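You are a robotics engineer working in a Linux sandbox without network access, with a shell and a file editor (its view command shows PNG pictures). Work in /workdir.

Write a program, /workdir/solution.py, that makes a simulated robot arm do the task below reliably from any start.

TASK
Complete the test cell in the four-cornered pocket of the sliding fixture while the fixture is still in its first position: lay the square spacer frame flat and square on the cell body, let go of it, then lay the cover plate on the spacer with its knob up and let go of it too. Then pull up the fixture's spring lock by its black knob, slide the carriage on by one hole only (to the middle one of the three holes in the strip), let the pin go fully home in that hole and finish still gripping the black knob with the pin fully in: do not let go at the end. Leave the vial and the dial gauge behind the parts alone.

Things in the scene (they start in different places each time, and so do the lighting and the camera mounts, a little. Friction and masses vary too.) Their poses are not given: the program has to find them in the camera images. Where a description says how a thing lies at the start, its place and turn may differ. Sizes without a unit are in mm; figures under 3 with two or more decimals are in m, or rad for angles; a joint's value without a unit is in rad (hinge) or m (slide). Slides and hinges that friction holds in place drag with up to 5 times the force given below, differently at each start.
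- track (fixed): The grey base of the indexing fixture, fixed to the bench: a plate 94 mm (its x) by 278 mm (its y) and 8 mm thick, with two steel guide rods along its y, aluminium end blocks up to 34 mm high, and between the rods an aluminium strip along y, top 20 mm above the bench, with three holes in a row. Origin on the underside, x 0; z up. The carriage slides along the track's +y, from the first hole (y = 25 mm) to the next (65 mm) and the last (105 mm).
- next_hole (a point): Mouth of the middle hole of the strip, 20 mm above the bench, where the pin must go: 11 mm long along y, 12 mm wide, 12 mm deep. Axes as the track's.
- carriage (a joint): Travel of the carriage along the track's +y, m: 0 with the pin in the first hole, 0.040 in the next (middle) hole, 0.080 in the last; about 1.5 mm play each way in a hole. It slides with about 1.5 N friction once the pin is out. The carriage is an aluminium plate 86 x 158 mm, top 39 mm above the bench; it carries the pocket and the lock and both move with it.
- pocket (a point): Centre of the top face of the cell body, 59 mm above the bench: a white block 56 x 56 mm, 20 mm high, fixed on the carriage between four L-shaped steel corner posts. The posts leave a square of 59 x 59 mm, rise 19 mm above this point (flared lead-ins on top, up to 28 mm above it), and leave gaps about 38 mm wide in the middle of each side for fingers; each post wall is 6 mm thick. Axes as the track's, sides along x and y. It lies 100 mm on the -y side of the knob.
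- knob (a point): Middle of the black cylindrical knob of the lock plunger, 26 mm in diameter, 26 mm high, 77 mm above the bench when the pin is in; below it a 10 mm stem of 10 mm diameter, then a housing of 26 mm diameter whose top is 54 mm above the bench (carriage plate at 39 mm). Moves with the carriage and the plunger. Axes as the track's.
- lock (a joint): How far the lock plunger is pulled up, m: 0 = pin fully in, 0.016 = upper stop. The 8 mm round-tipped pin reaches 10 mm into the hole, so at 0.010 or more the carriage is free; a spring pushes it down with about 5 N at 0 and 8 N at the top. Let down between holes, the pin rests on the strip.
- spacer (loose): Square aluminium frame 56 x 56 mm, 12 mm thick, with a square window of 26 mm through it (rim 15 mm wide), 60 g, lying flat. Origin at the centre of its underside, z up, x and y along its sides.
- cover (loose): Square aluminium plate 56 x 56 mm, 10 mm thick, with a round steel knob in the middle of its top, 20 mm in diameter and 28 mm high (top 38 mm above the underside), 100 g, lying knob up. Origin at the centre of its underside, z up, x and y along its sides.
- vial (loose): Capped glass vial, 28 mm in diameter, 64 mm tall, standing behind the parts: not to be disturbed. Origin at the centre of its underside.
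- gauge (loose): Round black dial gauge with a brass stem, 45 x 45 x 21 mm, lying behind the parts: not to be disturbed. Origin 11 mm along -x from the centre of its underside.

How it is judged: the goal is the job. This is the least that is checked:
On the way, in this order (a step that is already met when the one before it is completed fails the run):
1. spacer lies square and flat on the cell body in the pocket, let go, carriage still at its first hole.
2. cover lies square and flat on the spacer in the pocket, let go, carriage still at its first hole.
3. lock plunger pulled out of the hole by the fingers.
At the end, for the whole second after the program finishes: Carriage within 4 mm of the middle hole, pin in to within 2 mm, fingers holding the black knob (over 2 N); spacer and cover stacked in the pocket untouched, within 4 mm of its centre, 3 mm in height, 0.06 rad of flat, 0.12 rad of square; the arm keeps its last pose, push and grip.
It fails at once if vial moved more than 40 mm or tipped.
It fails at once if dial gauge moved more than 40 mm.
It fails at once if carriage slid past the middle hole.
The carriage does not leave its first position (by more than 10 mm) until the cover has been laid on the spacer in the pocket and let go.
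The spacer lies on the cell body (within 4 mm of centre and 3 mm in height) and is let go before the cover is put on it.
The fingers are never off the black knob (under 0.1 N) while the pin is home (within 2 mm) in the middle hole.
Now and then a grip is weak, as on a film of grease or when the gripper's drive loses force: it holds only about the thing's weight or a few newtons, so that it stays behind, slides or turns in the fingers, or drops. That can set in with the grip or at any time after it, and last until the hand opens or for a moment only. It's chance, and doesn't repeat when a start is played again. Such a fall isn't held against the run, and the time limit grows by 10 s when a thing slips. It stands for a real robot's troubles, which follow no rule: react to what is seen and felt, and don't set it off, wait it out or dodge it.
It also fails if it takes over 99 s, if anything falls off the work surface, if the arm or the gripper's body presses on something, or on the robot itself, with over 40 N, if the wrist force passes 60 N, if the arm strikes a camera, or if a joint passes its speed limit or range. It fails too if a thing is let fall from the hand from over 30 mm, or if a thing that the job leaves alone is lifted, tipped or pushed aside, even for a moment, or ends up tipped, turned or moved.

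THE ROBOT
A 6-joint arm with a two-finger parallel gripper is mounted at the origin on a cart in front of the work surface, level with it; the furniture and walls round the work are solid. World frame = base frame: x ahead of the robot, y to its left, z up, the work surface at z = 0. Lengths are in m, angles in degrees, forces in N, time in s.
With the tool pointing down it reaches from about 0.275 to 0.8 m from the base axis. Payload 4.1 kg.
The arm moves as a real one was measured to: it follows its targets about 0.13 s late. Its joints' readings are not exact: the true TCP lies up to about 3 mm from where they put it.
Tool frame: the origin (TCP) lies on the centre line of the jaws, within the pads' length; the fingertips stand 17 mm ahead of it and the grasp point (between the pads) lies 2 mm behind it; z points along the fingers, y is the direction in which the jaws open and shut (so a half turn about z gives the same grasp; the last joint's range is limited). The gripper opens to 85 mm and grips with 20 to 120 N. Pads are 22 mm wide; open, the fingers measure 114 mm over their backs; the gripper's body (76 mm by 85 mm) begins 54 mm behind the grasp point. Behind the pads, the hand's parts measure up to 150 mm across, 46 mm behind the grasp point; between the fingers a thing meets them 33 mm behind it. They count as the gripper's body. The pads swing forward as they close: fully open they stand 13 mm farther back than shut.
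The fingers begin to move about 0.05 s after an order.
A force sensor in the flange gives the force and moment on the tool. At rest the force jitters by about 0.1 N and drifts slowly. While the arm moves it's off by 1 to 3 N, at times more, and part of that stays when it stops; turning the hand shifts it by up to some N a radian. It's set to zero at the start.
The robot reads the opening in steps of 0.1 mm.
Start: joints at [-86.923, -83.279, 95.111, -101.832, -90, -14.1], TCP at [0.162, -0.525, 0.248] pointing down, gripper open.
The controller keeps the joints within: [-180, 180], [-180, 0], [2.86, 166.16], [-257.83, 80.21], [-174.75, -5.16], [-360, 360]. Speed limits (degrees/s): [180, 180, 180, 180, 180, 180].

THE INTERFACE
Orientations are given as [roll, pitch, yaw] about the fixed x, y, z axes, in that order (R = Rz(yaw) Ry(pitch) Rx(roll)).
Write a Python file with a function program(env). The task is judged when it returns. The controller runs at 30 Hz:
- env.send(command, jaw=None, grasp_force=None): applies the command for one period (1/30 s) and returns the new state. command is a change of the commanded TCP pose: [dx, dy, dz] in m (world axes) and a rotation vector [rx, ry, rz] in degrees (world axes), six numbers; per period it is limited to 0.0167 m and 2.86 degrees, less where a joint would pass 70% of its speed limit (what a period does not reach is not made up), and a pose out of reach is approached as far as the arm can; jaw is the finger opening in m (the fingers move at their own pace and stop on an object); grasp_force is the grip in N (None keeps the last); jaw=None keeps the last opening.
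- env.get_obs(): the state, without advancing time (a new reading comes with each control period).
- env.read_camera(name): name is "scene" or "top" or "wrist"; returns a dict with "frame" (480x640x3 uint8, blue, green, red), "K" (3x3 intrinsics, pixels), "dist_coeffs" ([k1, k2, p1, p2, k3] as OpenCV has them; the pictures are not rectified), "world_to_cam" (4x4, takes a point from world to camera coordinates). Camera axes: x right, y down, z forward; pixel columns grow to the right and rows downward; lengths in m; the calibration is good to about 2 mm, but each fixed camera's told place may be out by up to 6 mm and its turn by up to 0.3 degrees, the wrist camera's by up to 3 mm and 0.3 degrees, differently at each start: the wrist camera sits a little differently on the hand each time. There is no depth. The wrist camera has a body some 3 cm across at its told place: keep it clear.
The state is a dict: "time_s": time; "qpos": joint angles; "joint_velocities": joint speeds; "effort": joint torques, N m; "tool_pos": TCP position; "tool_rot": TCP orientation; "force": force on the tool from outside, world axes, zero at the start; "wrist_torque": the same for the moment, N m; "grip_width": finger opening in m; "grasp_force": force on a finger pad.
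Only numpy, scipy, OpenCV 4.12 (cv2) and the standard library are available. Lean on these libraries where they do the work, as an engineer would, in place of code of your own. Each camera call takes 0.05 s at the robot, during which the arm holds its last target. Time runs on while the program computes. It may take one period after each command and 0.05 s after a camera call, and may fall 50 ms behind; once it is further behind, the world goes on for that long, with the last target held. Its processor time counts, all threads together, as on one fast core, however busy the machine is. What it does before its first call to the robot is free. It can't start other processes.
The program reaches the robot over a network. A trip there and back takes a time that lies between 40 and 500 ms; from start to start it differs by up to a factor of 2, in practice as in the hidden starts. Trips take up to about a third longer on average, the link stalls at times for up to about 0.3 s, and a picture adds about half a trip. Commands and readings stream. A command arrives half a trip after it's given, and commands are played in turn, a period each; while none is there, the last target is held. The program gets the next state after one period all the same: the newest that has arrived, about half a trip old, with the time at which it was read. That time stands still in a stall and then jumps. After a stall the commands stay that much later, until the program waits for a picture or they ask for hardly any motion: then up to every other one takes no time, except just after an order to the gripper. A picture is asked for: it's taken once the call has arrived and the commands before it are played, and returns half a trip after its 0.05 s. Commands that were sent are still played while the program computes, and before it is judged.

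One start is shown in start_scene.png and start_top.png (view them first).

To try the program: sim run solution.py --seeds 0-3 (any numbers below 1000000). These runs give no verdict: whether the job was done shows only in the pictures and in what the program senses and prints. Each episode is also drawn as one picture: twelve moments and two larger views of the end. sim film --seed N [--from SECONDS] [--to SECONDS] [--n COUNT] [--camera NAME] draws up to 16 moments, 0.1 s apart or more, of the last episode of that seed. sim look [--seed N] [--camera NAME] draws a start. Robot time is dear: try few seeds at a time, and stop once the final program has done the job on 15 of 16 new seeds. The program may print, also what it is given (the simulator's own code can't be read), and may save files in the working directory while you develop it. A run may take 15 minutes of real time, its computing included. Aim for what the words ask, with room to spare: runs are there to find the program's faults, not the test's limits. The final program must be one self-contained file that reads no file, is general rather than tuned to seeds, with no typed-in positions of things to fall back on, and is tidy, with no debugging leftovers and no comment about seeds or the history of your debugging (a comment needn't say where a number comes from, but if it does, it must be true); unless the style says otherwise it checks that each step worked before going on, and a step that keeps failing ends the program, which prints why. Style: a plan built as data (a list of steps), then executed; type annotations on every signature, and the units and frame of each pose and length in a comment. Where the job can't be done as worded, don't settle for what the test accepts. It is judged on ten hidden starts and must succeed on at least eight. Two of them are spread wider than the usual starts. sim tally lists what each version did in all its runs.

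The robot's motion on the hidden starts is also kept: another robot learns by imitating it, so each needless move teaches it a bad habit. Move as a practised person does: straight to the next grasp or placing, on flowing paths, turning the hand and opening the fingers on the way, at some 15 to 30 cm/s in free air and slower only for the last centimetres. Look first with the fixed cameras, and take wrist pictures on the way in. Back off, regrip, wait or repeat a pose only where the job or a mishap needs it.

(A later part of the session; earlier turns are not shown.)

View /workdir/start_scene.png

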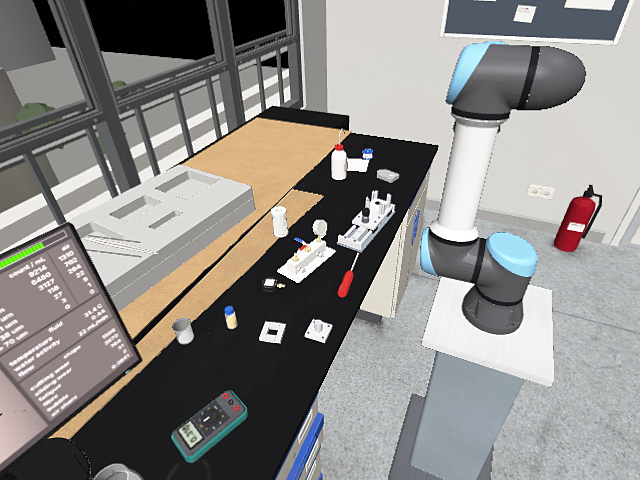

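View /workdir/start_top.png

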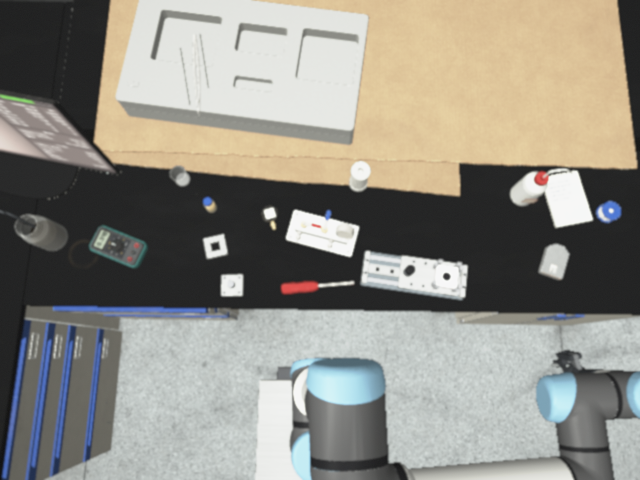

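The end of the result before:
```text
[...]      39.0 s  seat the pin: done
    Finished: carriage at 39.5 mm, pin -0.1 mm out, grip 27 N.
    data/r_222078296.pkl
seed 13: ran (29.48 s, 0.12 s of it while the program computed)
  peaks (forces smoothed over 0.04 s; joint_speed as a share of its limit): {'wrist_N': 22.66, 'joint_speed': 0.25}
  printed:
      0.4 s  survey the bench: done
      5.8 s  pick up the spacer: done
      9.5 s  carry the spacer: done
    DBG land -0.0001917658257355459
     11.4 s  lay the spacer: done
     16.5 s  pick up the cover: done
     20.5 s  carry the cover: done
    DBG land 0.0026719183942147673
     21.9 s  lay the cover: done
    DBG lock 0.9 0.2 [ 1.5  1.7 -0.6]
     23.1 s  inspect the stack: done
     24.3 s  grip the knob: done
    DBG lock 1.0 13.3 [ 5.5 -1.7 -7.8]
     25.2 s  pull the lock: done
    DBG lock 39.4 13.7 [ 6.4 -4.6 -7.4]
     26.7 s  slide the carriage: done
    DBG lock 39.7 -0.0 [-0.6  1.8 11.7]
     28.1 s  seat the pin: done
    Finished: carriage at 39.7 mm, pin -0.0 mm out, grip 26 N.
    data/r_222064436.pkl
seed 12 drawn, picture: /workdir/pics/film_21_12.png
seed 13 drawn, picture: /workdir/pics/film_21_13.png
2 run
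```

```bash
cd /workdir; python3 - <<'E'
import subprocess,cv2,numpy as np,pickle
np.set_printoptions(precision=1,suppress=True,linewidth=200)
R=[]
for f,k in (('222031807',(1,2,3,4)),('222040764',(1,2,3,4)),('222064436',(1,2,3,4))):
    subprocess.run(['python3','show.py',f'data/r_{f}.pkl']);i=cv2.imread('m.png')
    T=[i[r*640:(r+1)*640,c*480:(c+1)*480] for r in range(i.shape[0]//640) for c in range(4)]
    R.append(np.hstack([T[j] for j in k]))
cv2.imwrite('m.png',np.vstack(R))
for f,a,b in (('222031807',20.7,22),('222040764',5.3,6.2),('222078296',6.4,7.3),('222078296',21.9,22.8),('222078296',37.4,39),('222064436',21.2,21.9)):
    log,_,_=pickle.load(open(f'data/r_{f}.pkl','rb'));print(f)
    for P,j,o in log:
        if a<o['time_s']<b: print('  %.2f cmd %.1f z %.1f'%(o['time_s'],P[2]*1e3,o['tool_pos'][2]*1e3),j,o['force'],'%.1f %.1f'%(o['grip_width']*1e3,o['grasp_force']))
E
```

View /workdir/m.png

```text
222031807
  20.73 cmd 146.1 z 146.3 None [-0.5  1.8 -0.9] 18.6 29.6
  20.76 cmd 145.6 z 146.3 None [-1.   1.8 -1.4] 18.6 29.6
  20.79 cmd 144.5 z 146.2 None [-0.6  1.5 -1.4] 18.6 29.6
  20.82 cmd 142.9 z 146.3 None [-0.8  1.5 -0.9] 18.6 29.6
  20.86 cmd 140.6 z 146.3 None [-0.6  1.9 -1. ] 19.2 15.6
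  20.89 cmd 137.8 z 146.2 None [-0.7  1.8  0.1] 23.4 0.0
  20.93 cmd 134.9 z 146.2 None [-0.5  2.   0.3] 24.6 0.0
  20.96 cmd 131.9 z 146.0 0.0 [-0.3  1.6  0.5] 24.6 0.0
  20.99 cmd 129.1 z 145.5 None [-1.1  0.8  0.8] 24.7 0.0
  21.02 cmd 126.7 z 144.6 None [-0.9  1.3  1.3] 24.7 0.0
  21.06 cmd 124.7 z 143.3 None [-1.5  1.4  1.1] 24.7 0.0
  21.09 cmd 122.9 z 141.4 None [-0.4  1.2  0.2] 24.7 0.0
  21.12 cmd 121.3 z 139.1 None [-1.2  0.5  0.3] 24.1 0.0
  21.16 cmd 119.8 z 136.6 None [ 0.2 -0.   0.5] 20.0 0.0
  21.19 cmd 118.3 z 133.9 None [0.  0.  0.1] 15.1 0.0
  21.23 cmd 116.8 z 131.3 None [0.4 0.7 0.1] 10.1 0.0
  21.26 cmd 116.8 z 128.8 0.048 [ 0.1 -0.2 -0.4] 5.0 0.0
  21.29 cmd 116.8 z 126.6 None [0.1 0.6 0.6] 0.7 0.0
  21.32 cmd 116.8 z 125.4 None [-9.   9.1 34.7] 0.1 16.2
222040764
  5.31 cmd 16.5 z 16.9 None [-0.5 -0.2  0.7] 71.9 0.0
  5.34 cmd 16.5 z 16.7 None [-0.5  0.1  0.5] 69.6 0.0
  5.38 cmd 16.5 z 16.6 None [-0.6  0.4  0.8] 65.1 0.0
  5.41 cmd 16.5 z 16.6 None [-0.8 -0.4  0.9] 60.2 0.0
  5.44 cmd 16.5 z 16.5 None [-5.5 -1.2 20.8] 55.5 14.8
  5.47 cmd 16.5 z 16.8 None [-1.5 -1.   4.9] 55.1 32.0
  5.51 cmd 16.5 z 16.8 None [-1.3 -0.5  5.4] 55.1 32.1
  5.54 cmd 16.7 z 16.8 None [-1.1 -0.6  5.4] 55.1 32.1
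  5.58 cmd 17.1 z 16.8 None [-1.1 -0.9  5.9] 55.1 32.1
  5.61 cmd 17.9 z 16.8 None [-1.2 -1.1  5.6] 55.1 32.1
  5.64 cmd 19.4 z 16.8 None [-0.7 -0.3  1.6] 55.1 31.8
  5.67 cmd 21.6 z 16.7 None [-0.2 -0.2  2.9] 55.1 32.0
  5.71 cmd 24.8 z 16.7 None [-0.7 -1.2 -0.5] 55.5 16.5
  5.74 cmd 28.9 z 16.7 None [-0.5 -1.5 -0. ] 55.8 5.5
  5.78 cmd 34.1 z 17.0 None [-0.4 -0.9  0.4] 55.9 3.4
  5.81 cmd 40.3 z 17.5 None [-0.2 -1.2 -0.5] 55.9 2.6
  5.84 cmd 47.4 z 18.5 None [-0.2 -0.8 -0.6] 55.9 2.4
  5.88 cmd 55.3 z 20.1 None [ 0.5 -0.8 -0.4] 55.9 2.1
  5.91 cmd 63.8 z 22.4 None [ 0.7  1.2 -1. ] 55.9 1.6
  5.94 cmd 72.7 z 25.5 None [ 0.7 -0.7 -0.6] 55.6 0.0
  5.97 cmd 81.9 z 29.6 None [-0.5  0.1 -1.7] 51.4 0.0
  6.01 cmd 91.2 z 34.6 None [-0.1 -0.2 -2.4] 46.3 0.0
  6.04 cmd 91.2 z 40.5 0.072 [-1.3 -1.8 -2.4] 41.1 0.0
  6.08 cmd 91.2 z 47.2 None [-2.   0.2 -0.6] 36.0 0.0
  6.11 cmd 91.2 z 54.7 None [-1.5  0.3  0. ] 30.6 0.0
  6.14 cmd 91.2 z 62.7 None [ 0.8 -0.8 -0.3] 25.3 0.0
  6.17 cmd 91.2 z 71.1 None [-1.2  0.   0.6] 20.0 0.0
222078296
  6.43 cmd 16.5 z 16.7 None [ 0.1 -0.2 -0.3] 71.5 0.0
  6.47 cmd 16.5 z 16.6 None [0.  0.2 0.3] 67.3 0.0
  6.50 cmd 16.5 z 16.6 None [-0.8 -0.   0.1] 62.8 0.0
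  6.53 cmd 16.5 z 16.5 None [-2.3 -0.6  2.7] 57.9 1.4
  6.57 cmd 16.5 z 16.7 None [-0.6 -0.2  2.5] 55.1 33.3
  6.60 cmd 16.5 z 16.8 None [-0.6 -0.3  3.3] 55.1 33.6
  6.63 cmd 16.7 z 16.8 None [-0.6 -0.4  3.7] 55.1 33.7
  6.67 cmd 17.1 z 16.8 None [-0.4 -0.4  3.5] 55.1 33.7
  6.70 cmd 17.9 z 16.8 None [-0.8 -0.4  3.8] 55.1 33.7
  6.73 cmd 19.4 z 16.8 None [-0.7 -0.4  3.7] 55.1 33.6
  6.77 cmd 21.6 z 16.8 None [-0.5 -0.4  3.8] 55.1 33.6
  6.80 cmd 24.8 z 16.8 None [0.1 0.1 0.5] 55.2 27.1
  6.83 cmd 28.9 z 16.6 None [-0.5 -0.4  0.1] 55.8 8.9
  6.87 cmd 34.1 z 16.6 None [-0.4 -0.4  0.2] 55.9 3.5
  6.90 cmd 40.3 z 16.6 None [-0.3  0.1 -0.2] 55.9 2.5
  6.93 cmd 47.4 z 16.8 None [ 0.1  0.6 -0. ] 55.9 2.4
  6.97 cmd 55.3 z 17.2 None [1.  0.9 0.2] 55.9 2.2
  7.00 cmd 63.8 z 17.9 None [ 0.1  1.  -0.3] 55.9 2.1
  7.03 cmd 72.7 z 19.2 None [ 0.4  0.2 -1.6] 55.9 2.0
  7.07 cmd 81.9 z 21.1 None [ 0.4  0.6 -1.6] 55.9 1.7
  7.10 cmd 91.2 z 23.8 None [-0.4  0.7 -0.6] 55.9 1.0
  7.13 cmd 100.5 z 27.4 None [-1.7 -0.  -0.2] 54.3 0.0
  7.17 cmd 109.7 z 31.9 None [-2.8 -0.1 -1.9] 49.3 0.0
  7.20 cmd 109.7 z 37.3 0.072 [-2.4 -0.3  0.2] 44.1 0.0
  7.23 cmd 109.7 z 43.7 None [-1.  -0.8 -1. ] 38.9 0.0
  7.27 cmd 109.7 z 50.8 None [-3.3 -0.2 -1.2] 33.6 0.0
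222078296
  21.93 cmd 34.0 z 34.0 None [-0.7  1.4  0.4] 28.6 0.0
  21.96 cmd 34.0 z 34.0 None [-1.1  1.1  0.3] 23.5 0.0
  21.99 cmd 34.0 z 34.0 None [-4.   0.9 11.4] 18.8 29.5
  22.02 cmd 34.0 z 34.1 None [-1.3  0.9  1.7] 18.6 30.0
  22.06 cmd 34.2 z 34.1 None [-1.4  1.2  1.7] 18.6 30.0
  22.09 cmd 34.6 z 34.1 None [-1.   0.7  1.9] 18.6 30.0
  22.12 cmd 35.4 z 34.1 None [-1.1  1.   1.7] 18.6 30.0
  22.16 cmd 36.9 z 34.1 None [-1.3  0.9  1.7] 18.6 30.0
  22.19 cmd 39.1 z 34.1 None [-1.5  0.8  1.7] 18.6 30.0
  22.23 cmd 42.3 z 34.1 None [-1.   0.7  1.7] 18.6 30.0
  22.26 cmd 46.4 z 34.1 None [-1.   0.6 -0.8] 19.2 15.6
  22.29 cmd 51.6 z 34.1 None [-0.8  0.6 -0.4] 19.7 5.7
  22.32 cmd 57.8 z 34.1 None [-1.2  0.8  0.1] 19.8 2.9
  22.36 cmd 64.9 z 34.3 None [-0.9  0.9 -0. ] 19.8 2.9
  22.39 cmd 72.8 z 34.7 None [-0.8  1.1 -0.7] 19.8 2.8
  22.43 cmd 81.3 z 35.4 None [ 0.2  1.2 -0.7] 19.8 2.7
  22.46 cmd 90.2 z 36.7 None [ 0.4  0.  -0.9] 19.8 2.5
  22.49 cmd 99.4 z 38.6 None [-1.3  0.1 -1.5] 19.8 2.3
  22.52 cmd 108.7 z 41.3 None [-0.7 -0.2 -3. ] 19.8 2.0
  22.56 cmd 118.0 z 44.9 None [-1.1  0.1 -2.5] 19.8 1.5
  22.59 cmd 127.2 z 49.4 None [-1.  -0.4 -1.1] 19.8 0.9
  22.62 cmd 136.1 z 54.8 None [-1.2  0.2 -1.8] 19.1 0.0
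  22.66 cmd 144.6 z 61.2 None [-0.3  0.9 -2.3] 13.8 0.0
  22.69 cmd 144.6 z 68.3 0.048 [-1.2  1.3 -1.6] 8.4 0.0
  22.73 cmd 144.6 z 76.1 None [-1.7 -0.6 -1.9] 3.1 0.0
  22.76 cmd 144.6 z 84.4 None [-1.6  0.2 -1.7] 0.3 0.0
  22.79 cmd 144.6 z 93.2 None [-0.6 -0.   0.2] 0.0 0.0
222078296
  37.41 cmd 95.0 z 94.8 None [-0.4 -6.5 -7.1] 25.0 23.8
  37.44 cmd 95.0 z 94.8 None [-0.6 -6.6 -7.2] 25.0 23.8
  37.48 cmd 94.7 z 94.8 None [-0.7 -6.2 -7.1] 25.0 23.8
  37.51 cmd 94.3 z 94.7 None [-0.4 -6.8 -7.2] 25.0 23.8
  37.54 cmd 93.7 z 94.8 None [-0.6 -6.4 -7.2] 25.0 23.8
  37.58 cmd 93.0 z 94.8 None [-0.3 -6.7 -7.6] 25.0 23.8
  37.61 cmd 92.0 z 94.8 None [-0.7 -6.9 -7.1] 25.0 23.8
  37.64 cmd 91.1 z 94.7 None [-0.6 -6.4 -7. ] 25.0 23.8
  37.67 cmd 90.1 z 94.7 None [-0.4 -6.4 -6.8] 25.0 23.9
  37.71 cmd 89.1 z 94.7 None [-0.8 -6.4 -6.4] 25.0 23.9
  37.74 cmd 88.1 z 94.6 None [-1.  -6.4 -6.3] 25.0 23.9
  37.77 cmd 87.1 z 94.4 None [-0.9 -6.3 -6.1] 25.0 23.9
  37.81 cmd 86.1 z 94.1 None [-0.9 -6.7 -6.6] 25.0 23.9
  37.84 cmd 85.1 z 93.6 None [-1.4 -6.3 -6.4] 25.0 23.9
  37.88 cmd 84.2 z 93.0 None [-0.9 -6.2 -7.3] 25.0 23.9
  37.91 cmd 83.4 z 92.2 None [-0.5 -5.3 -7.2] 25.0 23.9
  37.94 cmd 82.8 z 91.3 None [-1.4 -5.6 -6. ] 25.0 23.9
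  37.98 cmd 82.4 z 90.4 None [-1.5 -5.1 -6.5] 25.0 23.9
  38.01 cmd 82.1 z 89.5 None [-0.8 -5.6 -6.8] 25.0 24.0
  38.04 cmd 82.1 z 88.5 None [-1.8 -5.8 -6.2] 25.0 24.0
  38.08 cmd 82.0 z 87.5 None [-2.1 -4.4 -5.3] 25.0 24.0
  38.11 cmd 82.0 z 86.6 None [-1.7 -4.7 -5. ] 25.0 24.0
  38.14 cmd 82.0 z 85.6 None [-1.3 -4.  -5.1] 25.0 24.0
  38.17 cmd 82.0 z 84.7 None [-1.8 -5.2 -4.3] 25.0 24.0
  38.21 cmd 81.9 z 83.9 None [-1.9 -5.2 -4.9] 25.0 24.0
  38.24 cmd 81.8 z 83.3 None [-1.4 -5.  -4.3] 25.0 24.0
  38.27 cmd 81.6 z 82.8 None [-2.3 -5.3 -4.9] 25.0 24.0
  38.31 cmd 81.5 z 82.4 None [-2.  -4.7 -4.4] 25.0 24.1
  38.34 cmd 81.4 z 82.2 None [-1.5 -4.7 -3.9] 25.0 24.1
  38.38 cmd 81.2 z 82.1 None [-1.5 -4.6 -3.7] 25.0 24.1
  38.41 cmd 81.1 z 82.0 None [-1.8 -5.  -3.6] 25.0 24.1
  38.44 cmd 81.0 z 81.9 None [-2.2 -4.7 -3.3] 25.0 24.1
  38.48 cmd 80.8 z 81.8 None [-2.3 -4.7 -3.4] 25.0 24.1
  38.51 cmd 80.7 z 81.7 None [-2.2 -4.7 -3.5] 25.0 24.1
  38.54 cmd 80.6 z 81.6 None [-1.9 -4.9 -4. ] 25.0 24.1
  38.58 cmd 80.4 z 81.5 None [-2.5 -4.8 -3.6] 25.0 24.1
  38.61 cmd 80.3 z 81.4 None [-2.2 -4.5 -1.8] 25.0 24.3
  38.64 cmd 80.2 z 81.4 None [-3.6 -3.1  1. ] 25.0 24.5
  38.67 cmd 80.0 z 81.3 None [-4.6 -2.8  3.3] 25.0 24.8
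222064436
  21.22 cmd 109.5 z 120.2 None [ 1.8  2.1 -0.5] 18.6 29.4
  21.25 cmd 108.0 z 118.5 None [ 2.   1.6 -0.4] 18.6 29.4
  21.28 cmd 106.6 z 116.9 None [ 2.5  1.9 -0.6] 18.6 29.4
  21.32 cmd 105.4 z 115.4 None [ 2.2  1.9 -0.4] 18.6 29.4
  21.35 cmd 104.4 z 113.9 None [ 1.4  1.7 -0.8] 18.6 29.4
  21.38 cmd 103.7 z 112.3 None [0.1 1.5 0.5] 18.6 29.4
  21.42 cmd 103.1 z 110.8 None [ 1.3  0.8 -0.2] 18.6 29.4
  21.45 cmd 102.8 z 109.4 None [ 1.2  1.7 -0.9] 18.6 29.4
  21.48 cmd 102.7 z 108.0 None [ 1.8  1.4 -0.6] 18.6 29.4
  21.52 cmd 102.6 z 106.7 None [ 1.   0.9 -0.9] 18.6 29.4
  21.55 cmd 102.6 z 105.6 None [ 1.   1.  -1.2] 18.6 29.4
  21.58 cmd 102.6 z 105.0 None [-1.   2.9 14.4] 18.6 30.8
  21.62 cmd 102.6 z 104.9 0.048 [-1.7  4.  17.9] 18.6 31.2
  21.65 cmd 102.6 z 104.9 None [-1.8  4.3 20.6] 18.6 31.5
  21.68 cmd 102.6 z 104.9 None [-2.3  4.8 22.7] 18.6 31.6
  21.72 cmd 102.6 z 104.8 None [-2.7  4.9 22.8] 18.6 31.6
  21.75 cmd 102.6 z 104.8 None [-3.   5.  23.8] 18.6 31.7
  21.78 cmd 102.6 z 104.5 None [1.5 0.8 0.2] 22.2 0.0
  21.82 cmd 102.6 z 103.5 None [1.7 1.5 0.2] 27.1 0.0
  21.85 cmd 102.6 z 103.0 None [1.4 1.3 0.3] 32.0 0.0
  21.88 cmd 102.6 z 102.8 None [1.5 1.6 1. ] 37.0 0.0
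```

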